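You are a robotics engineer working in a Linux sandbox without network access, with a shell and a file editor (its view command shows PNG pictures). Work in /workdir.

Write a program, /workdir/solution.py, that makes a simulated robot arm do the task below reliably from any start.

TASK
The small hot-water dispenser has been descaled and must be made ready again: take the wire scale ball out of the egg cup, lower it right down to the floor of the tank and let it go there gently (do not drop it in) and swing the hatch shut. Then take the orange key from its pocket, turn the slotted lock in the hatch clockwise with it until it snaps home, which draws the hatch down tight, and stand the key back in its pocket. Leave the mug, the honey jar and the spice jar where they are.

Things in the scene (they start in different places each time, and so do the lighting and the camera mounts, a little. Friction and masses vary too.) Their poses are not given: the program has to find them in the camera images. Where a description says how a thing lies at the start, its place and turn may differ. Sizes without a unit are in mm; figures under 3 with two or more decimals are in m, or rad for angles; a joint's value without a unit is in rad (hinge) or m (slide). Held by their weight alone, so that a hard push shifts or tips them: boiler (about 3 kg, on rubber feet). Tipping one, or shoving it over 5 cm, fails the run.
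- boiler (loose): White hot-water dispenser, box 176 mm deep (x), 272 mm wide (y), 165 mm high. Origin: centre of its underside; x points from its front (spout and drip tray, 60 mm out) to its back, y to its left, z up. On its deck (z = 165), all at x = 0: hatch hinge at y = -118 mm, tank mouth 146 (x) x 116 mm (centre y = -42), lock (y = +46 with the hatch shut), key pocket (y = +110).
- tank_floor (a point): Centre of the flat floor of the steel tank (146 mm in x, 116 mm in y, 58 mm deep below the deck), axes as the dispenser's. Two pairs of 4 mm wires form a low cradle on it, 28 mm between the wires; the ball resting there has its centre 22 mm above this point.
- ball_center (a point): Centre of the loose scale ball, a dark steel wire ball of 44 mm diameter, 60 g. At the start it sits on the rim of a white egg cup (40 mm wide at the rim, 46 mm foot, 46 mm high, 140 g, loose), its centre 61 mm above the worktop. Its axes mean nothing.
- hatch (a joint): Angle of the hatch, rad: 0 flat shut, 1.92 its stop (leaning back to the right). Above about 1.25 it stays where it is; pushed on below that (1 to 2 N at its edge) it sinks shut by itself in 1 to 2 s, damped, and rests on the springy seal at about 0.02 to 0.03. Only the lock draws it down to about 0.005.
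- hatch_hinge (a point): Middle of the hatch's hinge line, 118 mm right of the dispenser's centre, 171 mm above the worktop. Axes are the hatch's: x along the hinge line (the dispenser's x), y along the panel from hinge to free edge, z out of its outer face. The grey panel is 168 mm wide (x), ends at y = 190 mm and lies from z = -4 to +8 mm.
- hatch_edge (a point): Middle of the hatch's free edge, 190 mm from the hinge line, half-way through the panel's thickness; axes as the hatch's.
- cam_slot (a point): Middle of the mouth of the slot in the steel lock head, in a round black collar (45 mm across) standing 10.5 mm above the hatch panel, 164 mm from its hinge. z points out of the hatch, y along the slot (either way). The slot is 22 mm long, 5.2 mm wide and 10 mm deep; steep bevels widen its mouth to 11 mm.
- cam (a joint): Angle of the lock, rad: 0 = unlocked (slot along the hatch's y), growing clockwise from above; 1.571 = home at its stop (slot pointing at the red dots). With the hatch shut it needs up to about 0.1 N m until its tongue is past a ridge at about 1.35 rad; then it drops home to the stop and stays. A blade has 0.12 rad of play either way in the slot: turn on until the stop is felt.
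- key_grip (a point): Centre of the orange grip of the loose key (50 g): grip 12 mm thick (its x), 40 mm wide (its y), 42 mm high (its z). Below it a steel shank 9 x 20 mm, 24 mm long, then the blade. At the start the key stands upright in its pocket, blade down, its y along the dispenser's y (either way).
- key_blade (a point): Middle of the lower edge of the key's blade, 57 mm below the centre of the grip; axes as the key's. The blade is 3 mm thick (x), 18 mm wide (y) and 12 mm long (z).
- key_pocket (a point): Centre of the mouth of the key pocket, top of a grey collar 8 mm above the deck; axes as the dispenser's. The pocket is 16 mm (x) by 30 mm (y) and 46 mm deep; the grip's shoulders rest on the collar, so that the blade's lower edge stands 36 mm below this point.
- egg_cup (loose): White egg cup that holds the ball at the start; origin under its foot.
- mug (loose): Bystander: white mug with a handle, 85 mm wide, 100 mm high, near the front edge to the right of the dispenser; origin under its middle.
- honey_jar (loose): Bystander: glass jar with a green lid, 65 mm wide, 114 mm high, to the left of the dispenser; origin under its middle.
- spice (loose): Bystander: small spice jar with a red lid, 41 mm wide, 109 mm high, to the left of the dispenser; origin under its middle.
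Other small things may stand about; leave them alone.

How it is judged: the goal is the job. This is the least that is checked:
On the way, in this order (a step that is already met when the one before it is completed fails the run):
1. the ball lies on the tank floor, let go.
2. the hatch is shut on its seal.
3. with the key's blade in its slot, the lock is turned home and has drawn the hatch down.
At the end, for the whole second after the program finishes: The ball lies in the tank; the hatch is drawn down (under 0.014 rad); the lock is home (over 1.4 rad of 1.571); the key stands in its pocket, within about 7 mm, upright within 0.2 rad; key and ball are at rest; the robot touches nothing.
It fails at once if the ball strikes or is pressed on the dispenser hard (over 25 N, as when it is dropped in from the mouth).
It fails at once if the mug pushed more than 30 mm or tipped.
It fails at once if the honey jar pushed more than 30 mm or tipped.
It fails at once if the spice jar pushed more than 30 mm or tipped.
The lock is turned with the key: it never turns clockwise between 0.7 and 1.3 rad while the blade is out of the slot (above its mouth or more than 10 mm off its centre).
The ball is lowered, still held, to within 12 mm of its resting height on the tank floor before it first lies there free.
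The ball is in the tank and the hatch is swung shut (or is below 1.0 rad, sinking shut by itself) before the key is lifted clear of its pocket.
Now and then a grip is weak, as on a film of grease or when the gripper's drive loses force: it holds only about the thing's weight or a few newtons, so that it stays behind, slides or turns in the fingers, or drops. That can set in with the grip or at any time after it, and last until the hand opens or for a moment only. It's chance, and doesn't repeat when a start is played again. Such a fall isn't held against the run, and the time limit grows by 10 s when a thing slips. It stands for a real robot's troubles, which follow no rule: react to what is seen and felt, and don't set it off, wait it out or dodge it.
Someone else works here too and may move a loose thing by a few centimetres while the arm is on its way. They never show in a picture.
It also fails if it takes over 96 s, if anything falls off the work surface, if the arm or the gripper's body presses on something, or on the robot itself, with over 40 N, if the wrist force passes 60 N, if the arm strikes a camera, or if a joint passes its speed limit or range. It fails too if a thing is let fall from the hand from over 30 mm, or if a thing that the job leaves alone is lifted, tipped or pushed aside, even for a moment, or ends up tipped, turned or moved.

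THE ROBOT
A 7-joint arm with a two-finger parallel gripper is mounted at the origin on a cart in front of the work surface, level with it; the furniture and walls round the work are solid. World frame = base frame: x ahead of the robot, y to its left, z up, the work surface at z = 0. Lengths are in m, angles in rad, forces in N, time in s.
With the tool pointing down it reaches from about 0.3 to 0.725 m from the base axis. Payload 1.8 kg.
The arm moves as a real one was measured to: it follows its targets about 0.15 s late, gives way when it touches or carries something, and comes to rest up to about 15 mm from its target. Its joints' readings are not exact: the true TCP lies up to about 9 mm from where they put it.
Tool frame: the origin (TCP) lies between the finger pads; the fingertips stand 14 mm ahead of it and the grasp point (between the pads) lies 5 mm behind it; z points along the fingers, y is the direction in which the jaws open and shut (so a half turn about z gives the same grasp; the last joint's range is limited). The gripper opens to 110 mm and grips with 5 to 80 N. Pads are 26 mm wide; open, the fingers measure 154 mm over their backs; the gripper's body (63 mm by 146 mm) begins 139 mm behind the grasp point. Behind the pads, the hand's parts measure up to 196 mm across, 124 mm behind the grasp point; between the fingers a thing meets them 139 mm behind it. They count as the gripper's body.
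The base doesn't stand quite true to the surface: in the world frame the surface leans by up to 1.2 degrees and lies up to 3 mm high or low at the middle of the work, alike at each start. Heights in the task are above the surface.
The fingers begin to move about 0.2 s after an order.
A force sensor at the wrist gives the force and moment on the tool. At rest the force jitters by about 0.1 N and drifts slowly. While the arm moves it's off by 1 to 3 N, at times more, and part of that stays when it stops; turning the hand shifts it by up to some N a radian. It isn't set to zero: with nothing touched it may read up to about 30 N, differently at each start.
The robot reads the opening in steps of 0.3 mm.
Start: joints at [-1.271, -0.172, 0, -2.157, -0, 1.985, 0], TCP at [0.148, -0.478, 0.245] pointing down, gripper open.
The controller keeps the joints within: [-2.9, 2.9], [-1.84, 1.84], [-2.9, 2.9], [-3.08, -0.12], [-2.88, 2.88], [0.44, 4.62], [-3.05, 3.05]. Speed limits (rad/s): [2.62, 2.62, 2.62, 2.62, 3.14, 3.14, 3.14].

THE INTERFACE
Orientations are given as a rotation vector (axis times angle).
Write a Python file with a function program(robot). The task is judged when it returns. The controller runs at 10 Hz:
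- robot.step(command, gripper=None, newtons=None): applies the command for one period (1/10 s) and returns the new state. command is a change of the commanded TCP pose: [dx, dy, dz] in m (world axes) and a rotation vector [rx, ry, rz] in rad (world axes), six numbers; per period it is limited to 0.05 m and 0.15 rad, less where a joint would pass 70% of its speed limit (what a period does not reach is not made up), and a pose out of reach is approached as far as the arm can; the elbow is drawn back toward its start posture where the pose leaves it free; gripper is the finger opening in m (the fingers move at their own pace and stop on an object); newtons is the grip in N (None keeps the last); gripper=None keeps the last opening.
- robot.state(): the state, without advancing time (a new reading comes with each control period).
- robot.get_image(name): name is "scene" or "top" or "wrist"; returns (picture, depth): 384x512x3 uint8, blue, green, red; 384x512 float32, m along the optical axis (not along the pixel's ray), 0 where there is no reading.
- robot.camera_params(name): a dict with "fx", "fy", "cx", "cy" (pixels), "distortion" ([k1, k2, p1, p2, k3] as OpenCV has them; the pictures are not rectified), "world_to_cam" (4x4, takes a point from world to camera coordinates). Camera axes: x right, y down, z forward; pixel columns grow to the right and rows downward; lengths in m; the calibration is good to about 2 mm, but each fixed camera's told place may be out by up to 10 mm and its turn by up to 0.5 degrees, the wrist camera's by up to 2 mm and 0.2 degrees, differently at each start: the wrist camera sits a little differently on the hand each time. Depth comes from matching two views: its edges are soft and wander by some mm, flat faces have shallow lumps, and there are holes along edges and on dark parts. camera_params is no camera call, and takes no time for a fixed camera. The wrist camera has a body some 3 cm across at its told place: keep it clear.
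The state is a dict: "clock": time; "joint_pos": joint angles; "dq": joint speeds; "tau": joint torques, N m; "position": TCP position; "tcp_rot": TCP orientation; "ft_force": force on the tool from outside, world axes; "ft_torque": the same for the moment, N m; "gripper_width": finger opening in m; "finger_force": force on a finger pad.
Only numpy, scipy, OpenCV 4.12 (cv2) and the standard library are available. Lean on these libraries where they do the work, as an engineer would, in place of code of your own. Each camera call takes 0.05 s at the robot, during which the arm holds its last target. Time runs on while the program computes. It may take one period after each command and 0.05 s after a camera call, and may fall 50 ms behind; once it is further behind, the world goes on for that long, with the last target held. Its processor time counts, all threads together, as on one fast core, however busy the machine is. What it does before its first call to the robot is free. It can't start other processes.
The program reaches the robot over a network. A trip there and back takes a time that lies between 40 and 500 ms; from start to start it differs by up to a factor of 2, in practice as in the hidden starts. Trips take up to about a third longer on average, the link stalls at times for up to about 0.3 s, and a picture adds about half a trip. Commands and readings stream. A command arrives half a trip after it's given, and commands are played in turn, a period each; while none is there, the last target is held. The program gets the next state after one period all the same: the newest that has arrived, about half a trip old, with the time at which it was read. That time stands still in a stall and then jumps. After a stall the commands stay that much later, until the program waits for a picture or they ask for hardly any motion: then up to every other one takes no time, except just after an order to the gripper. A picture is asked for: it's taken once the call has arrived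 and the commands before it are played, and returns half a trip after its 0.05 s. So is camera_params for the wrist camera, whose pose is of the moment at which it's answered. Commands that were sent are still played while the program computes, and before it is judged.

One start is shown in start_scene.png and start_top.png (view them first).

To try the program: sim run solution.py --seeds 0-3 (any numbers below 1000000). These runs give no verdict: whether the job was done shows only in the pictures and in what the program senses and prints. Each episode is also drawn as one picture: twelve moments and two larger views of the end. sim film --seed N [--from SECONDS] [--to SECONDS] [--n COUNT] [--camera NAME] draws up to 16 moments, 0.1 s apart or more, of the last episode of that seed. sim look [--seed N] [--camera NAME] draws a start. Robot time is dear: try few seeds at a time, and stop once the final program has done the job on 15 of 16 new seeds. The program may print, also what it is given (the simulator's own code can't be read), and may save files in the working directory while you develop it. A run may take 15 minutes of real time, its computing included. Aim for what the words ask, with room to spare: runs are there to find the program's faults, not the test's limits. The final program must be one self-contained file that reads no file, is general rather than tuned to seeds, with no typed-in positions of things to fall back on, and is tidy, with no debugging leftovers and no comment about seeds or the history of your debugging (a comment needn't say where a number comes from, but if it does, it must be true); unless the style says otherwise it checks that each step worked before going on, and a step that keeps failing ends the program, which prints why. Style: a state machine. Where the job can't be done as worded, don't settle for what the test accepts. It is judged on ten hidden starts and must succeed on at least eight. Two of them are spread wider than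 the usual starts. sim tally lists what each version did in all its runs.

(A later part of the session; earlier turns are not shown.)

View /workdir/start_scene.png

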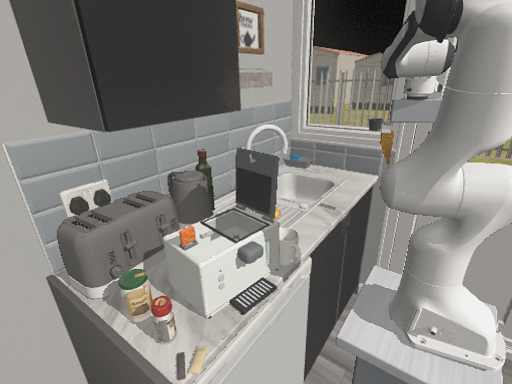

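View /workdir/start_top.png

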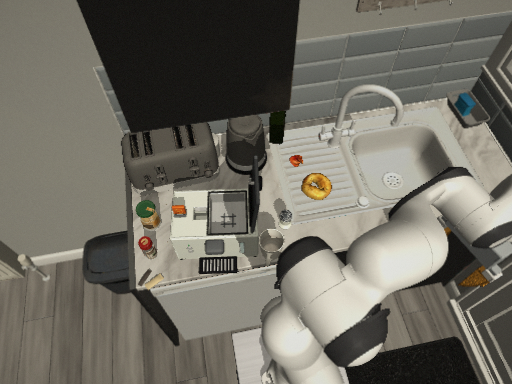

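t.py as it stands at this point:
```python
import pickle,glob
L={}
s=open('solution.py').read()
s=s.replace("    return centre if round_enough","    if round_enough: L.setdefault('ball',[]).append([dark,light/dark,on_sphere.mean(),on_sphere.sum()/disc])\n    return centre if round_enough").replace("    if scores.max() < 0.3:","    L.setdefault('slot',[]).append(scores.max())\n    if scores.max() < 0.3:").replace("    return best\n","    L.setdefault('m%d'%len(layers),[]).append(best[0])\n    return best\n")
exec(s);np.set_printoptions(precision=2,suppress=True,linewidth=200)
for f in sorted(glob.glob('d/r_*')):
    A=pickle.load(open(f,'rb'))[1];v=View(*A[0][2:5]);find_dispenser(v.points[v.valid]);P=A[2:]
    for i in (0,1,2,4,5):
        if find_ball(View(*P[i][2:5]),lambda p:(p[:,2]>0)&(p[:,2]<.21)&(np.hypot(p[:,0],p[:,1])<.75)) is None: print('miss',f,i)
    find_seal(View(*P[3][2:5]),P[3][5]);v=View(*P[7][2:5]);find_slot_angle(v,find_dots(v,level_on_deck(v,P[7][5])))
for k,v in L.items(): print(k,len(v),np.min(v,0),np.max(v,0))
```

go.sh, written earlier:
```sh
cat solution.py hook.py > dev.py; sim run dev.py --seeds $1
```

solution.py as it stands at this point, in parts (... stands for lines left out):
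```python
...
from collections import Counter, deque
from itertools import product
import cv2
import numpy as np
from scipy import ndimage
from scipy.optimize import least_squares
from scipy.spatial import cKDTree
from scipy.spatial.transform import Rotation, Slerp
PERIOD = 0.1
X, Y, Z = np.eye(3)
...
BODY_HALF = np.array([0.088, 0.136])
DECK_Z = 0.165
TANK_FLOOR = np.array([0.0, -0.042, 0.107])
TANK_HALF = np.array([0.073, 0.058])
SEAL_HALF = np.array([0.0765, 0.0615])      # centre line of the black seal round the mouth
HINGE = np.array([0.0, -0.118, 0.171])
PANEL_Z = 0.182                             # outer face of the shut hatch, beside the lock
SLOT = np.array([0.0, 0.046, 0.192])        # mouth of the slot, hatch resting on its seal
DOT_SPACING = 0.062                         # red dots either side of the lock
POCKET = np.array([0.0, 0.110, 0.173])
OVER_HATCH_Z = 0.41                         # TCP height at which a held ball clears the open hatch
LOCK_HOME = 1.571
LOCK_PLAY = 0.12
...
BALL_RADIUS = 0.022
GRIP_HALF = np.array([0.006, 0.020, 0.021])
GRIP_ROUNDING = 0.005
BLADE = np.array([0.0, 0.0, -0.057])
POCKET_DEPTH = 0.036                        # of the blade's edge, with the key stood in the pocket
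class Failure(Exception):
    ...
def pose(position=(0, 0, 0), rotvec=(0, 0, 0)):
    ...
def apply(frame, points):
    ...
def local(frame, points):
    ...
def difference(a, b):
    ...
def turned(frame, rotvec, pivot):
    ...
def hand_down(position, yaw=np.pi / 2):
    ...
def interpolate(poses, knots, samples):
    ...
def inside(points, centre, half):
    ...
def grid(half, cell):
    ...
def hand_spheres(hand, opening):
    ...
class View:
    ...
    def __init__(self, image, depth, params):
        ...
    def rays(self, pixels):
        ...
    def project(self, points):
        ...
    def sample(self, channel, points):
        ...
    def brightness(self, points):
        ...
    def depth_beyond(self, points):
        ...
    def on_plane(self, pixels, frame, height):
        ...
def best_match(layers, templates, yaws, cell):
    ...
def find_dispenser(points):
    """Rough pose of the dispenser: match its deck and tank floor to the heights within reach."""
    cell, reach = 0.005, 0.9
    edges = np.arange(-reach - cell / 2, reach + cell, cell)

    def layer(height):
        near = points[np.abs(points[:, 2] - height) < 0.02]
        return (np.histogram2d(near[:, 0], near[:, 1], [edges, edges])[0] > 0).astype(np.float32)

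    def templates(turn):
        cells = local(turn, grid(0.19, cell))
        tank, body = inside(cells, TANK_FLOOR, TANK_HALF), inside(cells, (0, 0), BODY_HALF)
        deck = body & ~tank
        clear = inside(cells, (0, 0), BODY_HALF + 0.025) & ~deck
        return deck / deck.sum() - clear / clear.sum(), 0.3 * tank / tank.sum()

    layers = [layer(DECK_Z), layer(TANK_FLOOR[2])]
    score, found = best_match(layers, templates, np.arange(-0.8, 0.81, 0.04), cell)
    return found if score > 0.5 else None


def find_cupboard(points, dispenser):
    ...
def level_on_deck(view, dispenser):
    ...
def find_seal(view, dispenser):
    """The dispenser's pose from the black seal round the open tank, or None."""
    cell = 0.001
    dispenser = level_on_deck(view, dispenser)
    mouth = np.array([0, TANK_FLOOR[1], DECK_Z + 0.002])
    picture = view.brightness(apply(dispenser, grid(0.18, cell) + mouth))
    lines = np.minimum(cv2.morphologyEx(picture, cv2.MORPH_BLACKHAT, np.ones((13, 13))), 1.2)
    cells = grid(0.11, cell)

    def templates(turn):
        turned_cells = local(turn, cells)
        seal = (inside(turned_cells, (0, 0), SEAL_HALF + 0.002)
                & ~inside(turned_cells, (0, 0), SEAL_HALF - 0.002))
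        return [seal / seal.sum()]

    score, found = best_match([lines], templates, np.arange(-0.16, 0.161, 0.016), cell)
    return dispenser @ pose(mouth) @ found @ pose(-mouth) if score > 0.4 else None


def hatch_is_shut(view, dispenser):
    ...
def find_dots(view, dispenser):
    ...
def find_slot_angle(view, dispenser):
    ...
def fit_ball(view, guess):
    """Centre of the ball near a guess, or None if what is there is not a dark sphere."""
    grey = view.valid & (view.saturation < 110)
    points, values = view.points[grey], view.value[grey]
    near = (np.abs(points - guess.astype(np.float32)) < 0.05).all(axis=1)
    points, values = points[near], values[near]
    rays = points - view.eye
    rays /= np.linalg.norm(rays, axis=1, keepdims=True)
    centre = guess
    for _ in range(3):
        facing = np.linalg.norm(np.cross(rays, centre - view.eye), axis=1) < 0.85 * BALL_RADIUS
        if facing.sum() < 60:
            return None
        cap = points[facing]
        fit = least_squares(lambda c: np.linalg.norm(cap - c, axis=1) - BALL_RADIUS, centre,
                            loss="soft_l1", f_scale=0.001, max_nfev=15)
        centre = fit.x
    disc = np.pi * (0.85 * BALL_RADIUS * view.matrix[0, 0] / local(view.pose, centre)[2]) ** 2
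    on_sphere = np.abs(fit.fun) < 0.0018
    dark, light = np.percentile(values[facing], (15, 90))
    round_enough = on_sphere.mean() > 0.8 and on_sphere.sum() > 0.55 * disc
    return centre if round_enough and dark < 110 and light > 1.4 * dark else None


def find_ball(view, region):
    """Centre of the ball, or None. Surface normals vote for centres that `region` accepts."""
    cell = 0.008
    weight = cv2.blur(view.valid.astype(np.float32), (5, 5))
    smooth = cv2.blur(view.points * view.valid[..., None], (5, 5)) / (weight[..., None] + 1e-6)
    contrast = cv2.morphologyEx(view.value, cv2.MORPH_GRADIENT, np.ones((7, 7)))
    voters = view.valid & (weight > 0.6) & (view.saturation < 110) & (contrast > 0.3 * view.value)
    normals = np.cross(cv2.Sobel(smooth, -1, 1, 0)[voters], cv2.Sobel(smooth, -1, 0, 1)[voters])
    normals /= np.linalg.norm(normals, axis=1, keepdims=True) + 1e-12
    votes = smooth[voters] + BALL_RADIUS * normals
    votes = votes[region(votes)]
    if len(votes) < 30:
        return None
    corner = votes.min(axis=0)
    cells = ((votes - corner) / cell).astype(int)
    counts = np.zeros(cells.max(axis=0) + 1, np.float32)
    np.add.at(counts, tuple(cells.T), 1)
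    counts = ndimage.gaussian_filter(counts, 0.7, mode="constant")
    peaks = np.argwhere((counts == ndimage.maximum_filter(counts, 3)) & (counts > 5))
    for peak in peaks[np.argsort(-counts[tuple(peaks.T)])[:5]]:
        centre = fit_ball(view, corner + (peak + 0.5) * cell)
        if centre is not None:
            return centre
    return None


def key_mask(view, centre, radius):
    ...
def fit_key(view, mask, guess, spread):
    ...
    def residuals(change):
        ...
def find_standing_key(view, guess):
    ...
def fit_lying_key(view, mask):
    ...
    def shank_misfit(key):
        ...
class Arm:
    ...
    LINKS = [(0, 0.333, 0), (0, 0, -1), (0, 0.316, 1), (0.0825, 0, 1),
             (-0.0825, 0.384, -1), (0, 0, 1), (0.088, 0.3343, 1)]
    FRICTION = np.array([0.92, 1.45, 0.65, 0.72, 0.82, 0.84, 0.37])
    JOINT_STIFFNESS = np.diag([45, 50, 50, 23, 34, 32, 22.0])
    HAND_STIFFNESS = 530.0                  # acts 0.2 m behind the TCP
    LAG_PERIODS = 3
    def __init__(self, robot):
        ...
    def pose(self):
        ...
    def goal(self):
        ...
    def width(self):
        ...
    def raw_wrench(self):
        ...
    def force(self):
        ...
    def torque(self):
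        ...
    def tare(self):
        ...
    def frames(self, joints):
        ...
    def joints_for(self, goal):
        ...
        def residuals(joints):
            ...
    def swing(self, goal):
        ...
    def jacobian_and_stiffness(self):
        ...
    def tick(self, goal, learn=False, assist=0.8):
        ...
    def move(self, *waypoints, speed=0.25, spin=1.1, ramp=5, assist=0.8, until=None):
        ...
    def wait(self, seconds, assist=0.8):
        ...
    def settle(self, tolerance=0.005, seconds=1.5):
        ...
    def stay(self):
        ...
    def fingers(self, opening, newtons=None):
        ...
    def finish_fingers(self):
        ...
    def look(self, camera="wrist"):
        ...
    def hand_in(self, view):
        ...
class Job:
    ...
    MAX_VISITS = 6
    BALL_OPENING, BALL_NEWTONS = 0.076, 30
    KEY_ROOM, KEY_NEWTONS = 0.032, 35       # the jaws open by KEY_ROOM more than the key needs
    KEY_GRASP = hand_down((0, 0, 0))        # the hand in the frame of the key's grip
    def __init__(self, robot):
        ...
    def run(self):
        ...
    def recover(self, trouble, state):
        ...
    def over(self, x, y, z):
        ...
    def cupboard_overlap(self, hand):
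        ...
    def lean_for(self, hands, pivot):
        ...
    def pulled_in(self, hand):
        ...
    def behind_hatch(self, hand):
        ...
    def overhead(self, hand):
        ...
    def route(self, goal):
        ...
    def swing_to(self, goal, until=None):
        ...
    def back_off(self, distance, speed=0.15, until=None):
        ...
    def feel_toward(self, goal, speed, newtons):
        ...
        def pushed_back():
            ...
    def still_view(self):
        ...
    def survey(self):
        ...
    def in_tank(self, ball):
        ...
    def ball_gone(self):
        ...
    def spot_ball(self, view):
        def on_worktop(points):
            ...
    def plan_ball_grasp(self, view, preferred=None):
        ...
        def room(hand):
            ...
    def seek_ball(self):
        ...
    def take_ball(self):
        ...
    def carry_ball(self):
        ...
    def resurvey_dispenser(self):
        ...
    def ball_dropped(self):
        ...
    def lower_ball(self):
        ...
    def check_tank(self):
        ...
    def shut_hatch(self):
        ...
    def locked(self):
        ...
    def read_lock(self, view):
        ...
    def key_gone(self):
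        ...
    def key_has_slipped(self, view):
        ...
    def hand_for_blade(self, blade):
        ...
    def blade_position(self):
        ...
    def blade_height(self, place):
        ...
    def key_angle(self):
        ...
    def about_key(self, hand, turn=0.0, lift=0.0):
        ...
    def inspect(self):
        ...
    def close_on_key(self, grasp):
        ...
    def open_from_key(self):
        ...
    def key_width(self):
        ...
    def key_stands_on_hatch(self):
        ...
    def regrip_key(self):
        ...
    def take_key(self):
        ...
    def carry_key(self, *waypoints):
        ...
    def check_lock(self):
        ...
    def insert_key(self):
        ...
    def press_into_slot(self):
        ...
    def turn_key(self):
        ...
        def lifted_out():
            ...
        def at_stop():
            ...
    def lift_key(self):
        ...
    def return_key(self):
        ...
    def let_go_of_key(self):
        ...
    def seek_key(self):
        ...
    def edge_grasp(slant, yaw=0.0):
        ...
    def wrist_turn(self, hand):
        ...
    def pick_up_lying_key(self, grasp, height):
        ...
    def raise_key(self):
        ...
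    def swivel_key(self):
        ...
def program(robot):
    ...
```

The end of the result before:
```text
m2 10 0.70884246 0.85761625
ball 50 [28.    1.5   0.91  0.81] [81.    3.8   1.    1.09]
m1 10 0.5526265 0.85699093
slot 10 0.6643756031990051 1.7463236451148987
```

```bash
cd /workdir; sed -i 's/dark < 110 and light > 1.4 \* dark/dark < 130 and light > 1.2 * dark/; s/contrast > 0.3 \* view.value/contrast > 0.2 * view.value/; s/pose(-mouth) if score > 0.4/pose(-mouth) if score > 0.3/; s/return found if score > 0.5/return found if score > 0.45/' solution.py; cat >> t.py <<'E'
n=0
for f in sorted(glob.glob('d/r_*')):
    for p in pickle.load(open(f,'rb'))[1][8:13]:
        b=find_ball(View(*p[2:5]),lambda p:(p[:,2]>0)&(p[:,2]<.21)&(np.hypot(p[:,0],p[:,1])<.75)&(p[:,0]>.3));n+=b is not None
print('false',n)
E
python3 t.py; md5sum solution.py; sim run solution.py --seeds 200-207 > d/f2.txt; grep -vE '^ +[0-9.]+ s  |printed' d/f2.txt
```

```text
m2 10 0.70884246 0.85761625
ball 50 [28.    1.5   0.92  0.81] [81.    3.8   1.    1.09]
m1 10 0.5526265 0.85699093
slot 10 0.6643756031990051 1.7463236451148987
false 0
6629609d029786fd6c0210e8c9262f1f  solution.py
seed 200: ran (60.06 s, 0.58 s of it while the program computed)
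  peaks (forces smoothed over 0.04 s; joint_speed as a share of its limit): {'wrist_N': 5.7, 'joint_speed': 0.37}
    Done: the ball is in the tank, the hatch is locked and the key is in its pocket.
seed 201: ran (57.79 s, 0.72 s of it while the program computed)
  peaks (forces smoothed over 0.04 s; joint_speed as a share of its limit): {'wrist_N': 5.16, 'joint_speed': 0.4}
    Done: the ball is in the tank, the hatch is locked and the key is in its pocket.
seed 202: ran (57.54 s, 0.67 s of it while the program computed)
  peaks (forces smoothed over 0.04 s; joint_speed as a share of its limit): {'wrist_N': 5.36, 'joint_speed': 0.37}
    Done: the ball is in the tank, the hatch is locked and the key is in its pocket.
seed 203: ran (57.64 s, 0.78 s of it while the program computed)
  peaks (forces smoothed over 0.04 s; joint_speed as a share of its limit): {'wrist_N': 5.62, 'joint_speed': 0.36}
    Done: the ball is in the tank, the hatch is locked and the key is in its pocket.
seed 204: ran (58.26 s, 0.64 s of it while the program computed)
  peaks (forces smoothed over 0.04 s; joint_speed as a share of its limit): {'wrist_N': 5.53, 'joint_speed': 0.38}
    Done: the ball is in the tank, the hatch is locked and the key is in its pocket.
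seed 205: ran (64.68 s, 0.67 s of it while the program computed)
  peaks (forces smoothed over 0.04 s; joint_speed as a share of its limit): {'wrist_N': 5.02, 'joint_speed': 0.37}
             the ball did not come with the hand
    Done: the ball is in the tank, the hatch is locked and the key is in its pocket.
seed 206: ran (68.53 s, 0.83 s of it while the program computed)
  peaks (forces smoothed over 0.04 s; joint_speed as a share of its limit): {'wrist_N': 4.87, 'joint_speed': 0.39}
             the ball did not come with the hand
             the key shifted as it was pressed in
    Done: the ball is in the tank, the hatch is locked and the key is in its pocket.
seed 207: ran (57.56 s, 0.54 s of it while the program computed)
  peaks (forces smoothed over 0.04 s; joint_speed as a share of its limit): {'wrist_N': 6.03, 'joint_speed': 0.37}
    Done: the ball is in the tank, the hatch is locked and the key is in its pocket.
seed 200 drawn, picture: /workdir/pics/film_48_200.png
seed 201 drawn, picture: /workdir/pics/film_48_201.png
seed 202 drawn, picture: /workdir/pics/film_48_202.png
seed 203 drawn, picture: /workdir/pics/film_48_203.png
seed 204 drawn, picture: /workdir/pics/film_48_204.png
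seed 205 drawn, picture: /workdir/pics/film_48_205.png
seed 206 drawn, picture: /workdir/pics/film_48_206.png
seed 207 drawn, picture: /workdir/pics/film_48_207.png
8 run
```

```bash
cd /workdir; sim run solution.py --seeds 208-215 > d/f3.txt; grep -vE '^ +[0-9.]+ s  |printed|drawn' d/f3.txt; python3 - <<'E'
import cv2,numpy as np,glob
for k,a in enumerate((200,208)):
    T=[]
    for s in range(a,a+8):
        im=cv2.imread(glob.glob('pics/film_*_%d.png'%s)[0]);z=lambda i:cv2.resize(i,(270,180),interpolation=2)
        T.append(np.hstack([np.vstack([z(im[95:225,15:210]),z(im[545:675,915:1110])]),im[675:1035,170:470],cv2.resize(im[820:1040,730:1050],(400,360),interpolation=2)]))
    cv2.imwrite('d/e%d.png'%k,np.vstack([np.hstack(T[i:i+2]) for i in range(0,8,2)]))
E
```

View /workdir/d/e0.png

View /workdir/d/e1.png

```text
seed 208: ran (57.38 s, 0.75 s of it while the program computed)
  peaks (forces smoothed over 0.04 s; joint_speed as a share of its limit): {'wrist_N': 5.16, 'joint_speed': 0.37}
    Done: the ball is in the tank, the hatch is locked and the key is in its pocket.
seed 209: ran (59.09 s, 0.55 s of it while the program computed)
  peaks (forces smoothed over 0.04 s; joint_speed as a share of its limit): {'wrist_N': 4.63, 'joint_speed': 0.36}
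    Done: the ball is in the tank, the hatch is locked and the key is in its pocket.
seed 210: ran (61.21 s, 0.72 s of it while the program computed)
  peaks (forces smoothed over 0.04 s; joint_speed as a share of its limit): {'wrist_N': 5.75, 'joint_speed': 0.39}
    Done: the ball is in the tank, the hatch is locked and the key is in its pocket.
seed 211: ran (59.87 s, 0.61 s of it while the program computed)
  peaks (forces smoothed over 0.04 s; joint_speed as a share of its limit): {'wrist_N': 6.31, 'joint_speed': 0.37}
    Done: the ball is in the tank, the hatch is locked and the key is in its pocket.
seed 212: ran (60.48 s, 0.7 s of it while the program computed)
  peaks (forces smoothed over 0.04 s; joint_speed as a share of its limit): {'wrist_N': 5.67, 'joint_speed': 0.38}
    Done: the ball is in the tank, the hatch is locked and the key is in its pocket.
seed 213: ran (60.18 s, 0.59 s of it while the program computed)
  peaks (forces smoothed over 0.04 s; joint_speed as a share of its limit): {'wrist_N': 5.44, 'joint_speed': 0.37}
    Done: the ball is in the tank, the hatch is locked and the key is in its pocket.
seed 214: ran (58.24 s, 0.71 s of it while the program computed)
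  peaks (forces smoothed over 0.04 s; joint_speed as a share of its limit): {'wrist_N': 5.56, 'joint_speed': 0.38}
    Done: the ball is in the tank, the hatch is locked and the key is in its pocket.
seed 215: ran (56.59 s, 0.54 s of it while the program computed)
  peaks (forces smoothed over 0.04 s; joint_speed as a share of its limit): {'wrist_N': 5.69, 'joint_speed': 0.37}
    Done: the ball is in the tank, the hatch is locked and the key is in its pocket.
8 run
```

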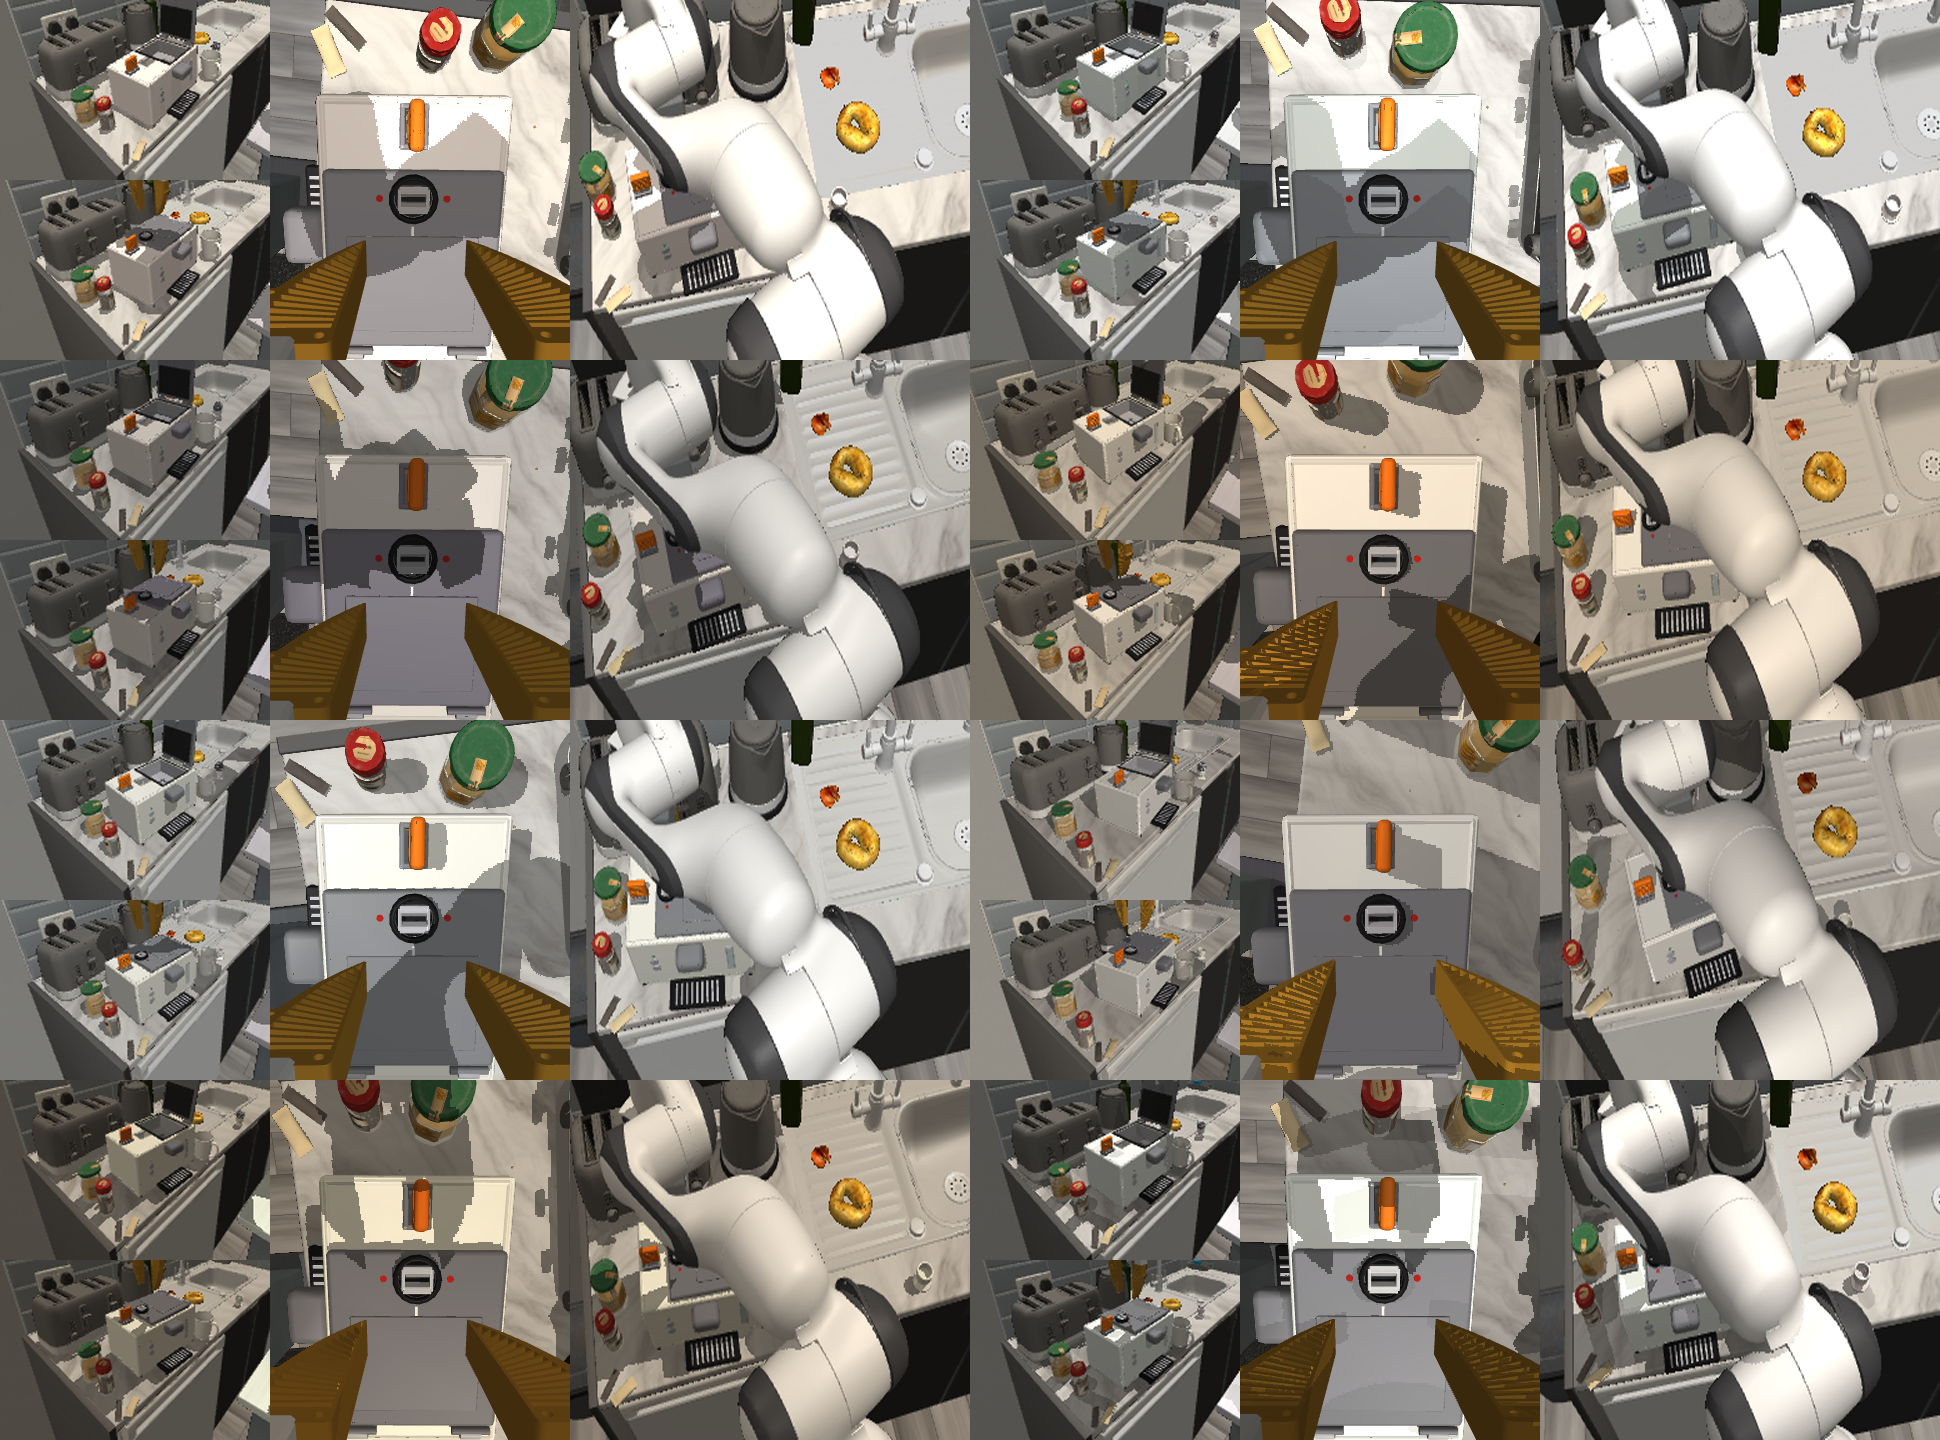

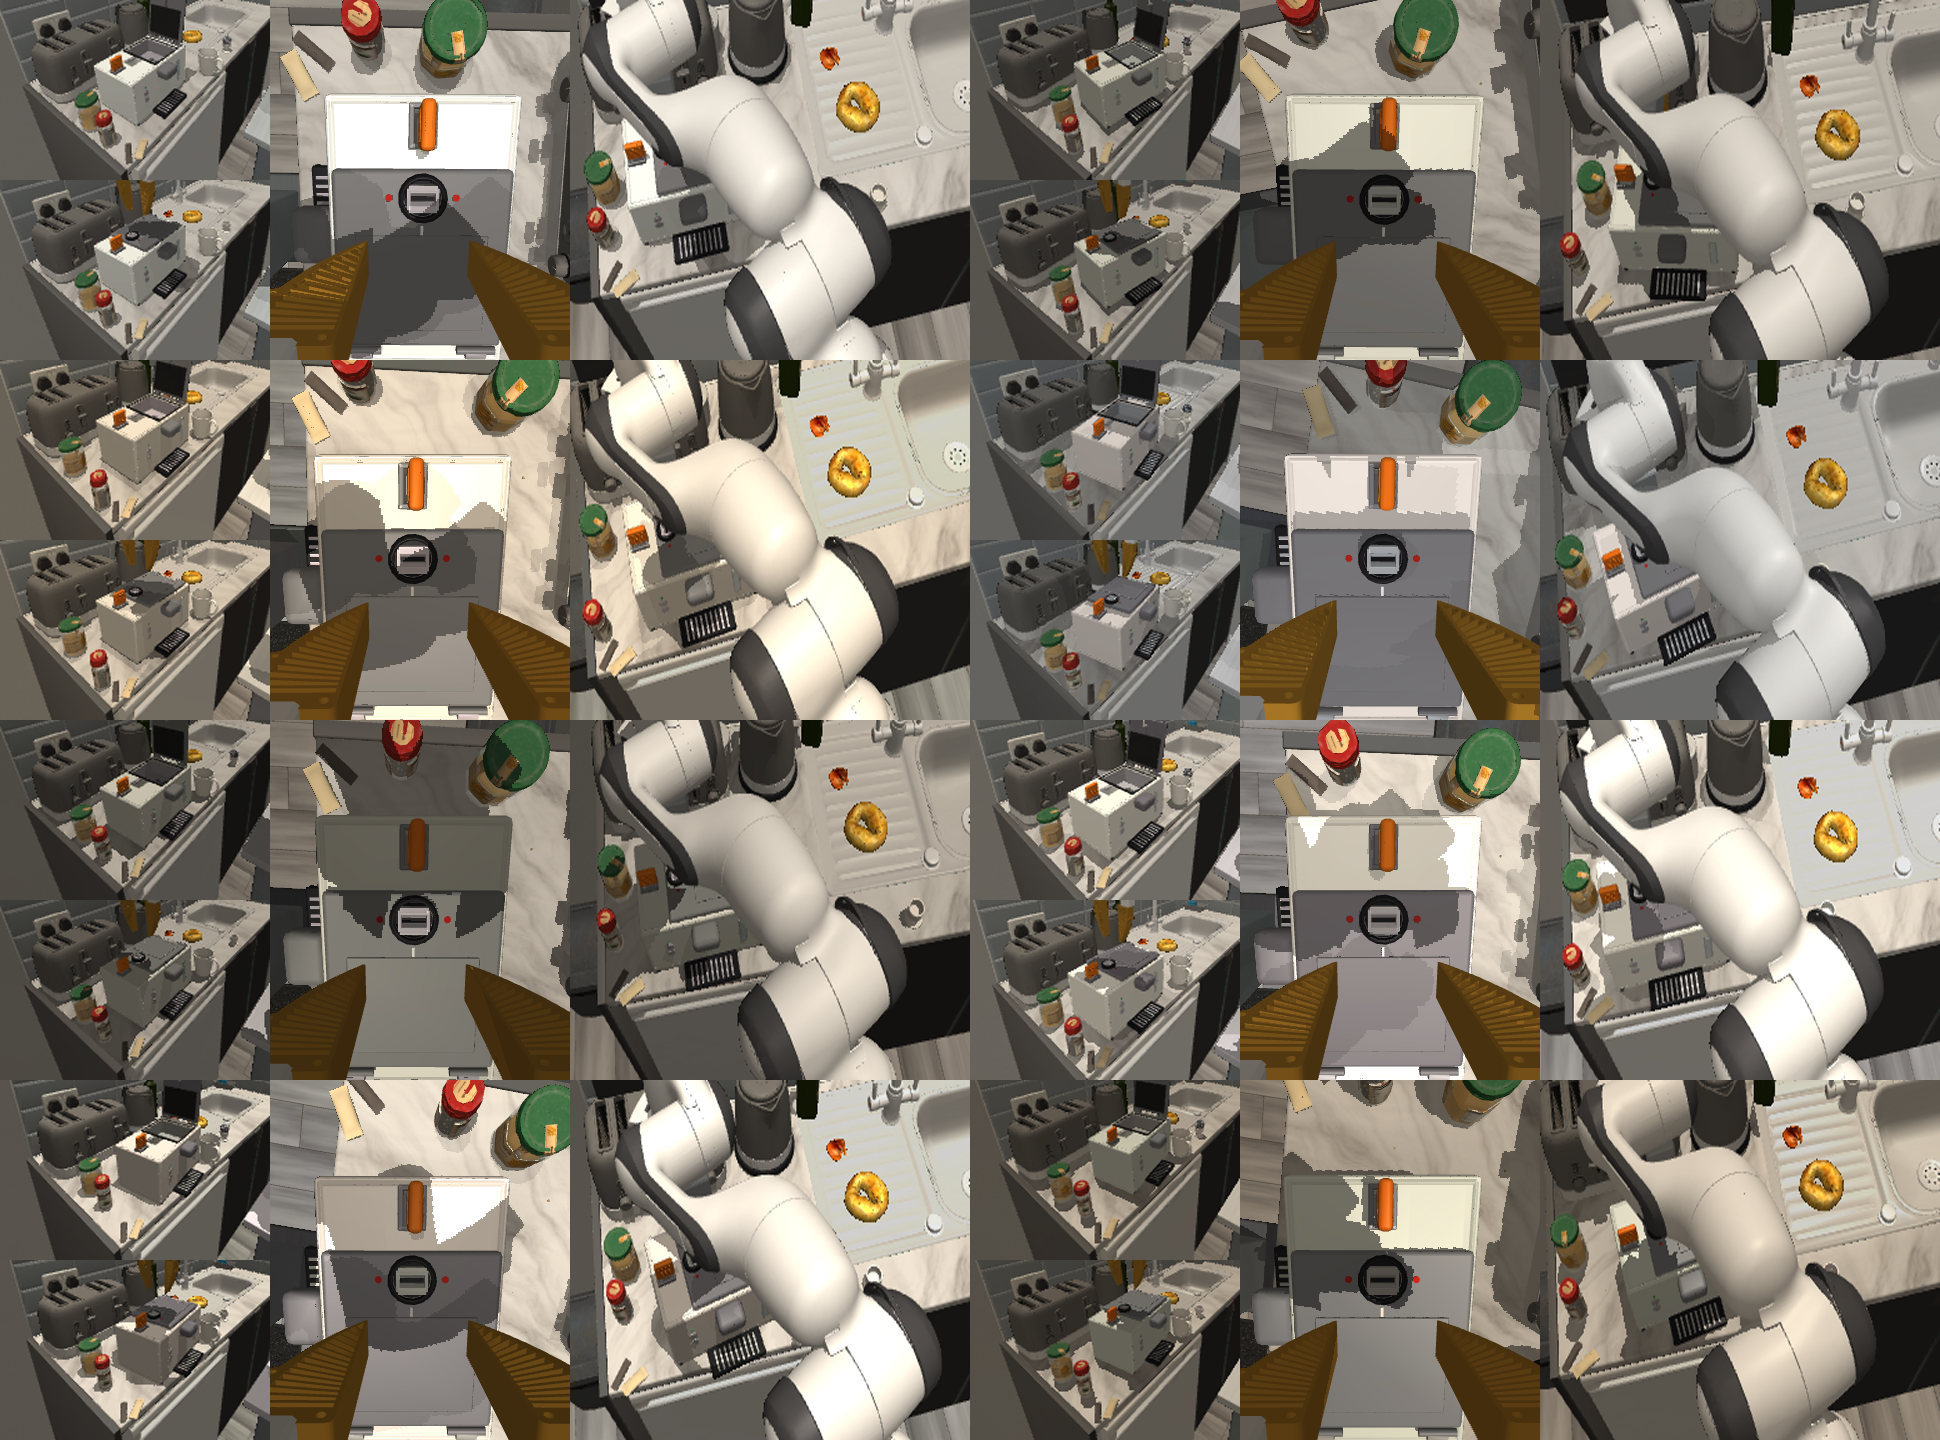

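```bash
cd /workdir; md5sum solution.py; grep -nEi 'seed|pickle|open\(|debug' solution.py; wc -l solution.py; rm -rf a.py b.py t.py v.py ed.py lib.py hook.py inj.py dev.py devi.py probe.py part1.py part2.py osim.py ident.py go.sh d __pycache__; ls; sim tally | tail -12
```

```text
6629609d029786fd6c0210e8c9262f1f  solution.py
1239 solution.py
pics
solution.py
start_scene.png
start_top.png
version 5, dev.py: 2 runs, on seeds 0-1; peak wrist force 5 N, highest fall 0 mm, largest shift of a thing to be left alone 2 mm
version 6, dev.py: 6 runs, on seeds 1,13-14,20,23,28; peak wrist force 10 N, highest fall 0 mm, largest shift of a thing to be left alone 2 mm
version 7, devi.py: 4 runs, on seeds 0-1,20,23; peak wrist force 6 N, highest fall 800 mm, largest shift of a thing to be left alone 1058 mm
version 8, devi.py: 3 runs, on seeds 0,20,23; peak wrist force 1 N, highest fall 0 mm, largest shift of a thing to be left alone 0 mm
version 9, devi.py: 3 runs, on seeds 0,20,23; peak wrist force 13 N, highest fall 5 mm, largest shift of a thing to be left alone 1 mm
version 10, devi.py: 2 runs, on seeds 1,20; peak wrist force 13 N, highest fall 2 mm, largest shift of a thing to be left alone 1 mm
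version 11, devi.py: 2 runs, on seeds 1,20; peak wrist force 11 N, highest fall 1 mm, largest shift of a thing to be left alone 1 mm
version 12, devi.py: 2 runs, on seeds 1,20; peak wrist force 8 N, highest fall 14 mm, largest shift of a thing to be left alone 1 mm
version 13, devi.py: 1 runs, on seeds 0; peak wrist force 7 N, highest fall 8 mm, largest shift of a thing to be left alone 2 mm
version 14, solution.py: 8 runs, on seeds 100-107; peak wrist force 16 N, highest fall 0 mm, largest shift of a thing to be left alone 1 mm
version 15, dev.py: 3 runs, on seeds 100,105,107; peak wrist force 6 N, highest fall 0 mm, largest shift of a thing to be left alone 1 mm
version 16, solution.py as it stands: 16 runs, on seeds 200-215; peak wrist force 6 N, highest fall 0 mm, largest shift of a thing to be left alone 4 mm
```

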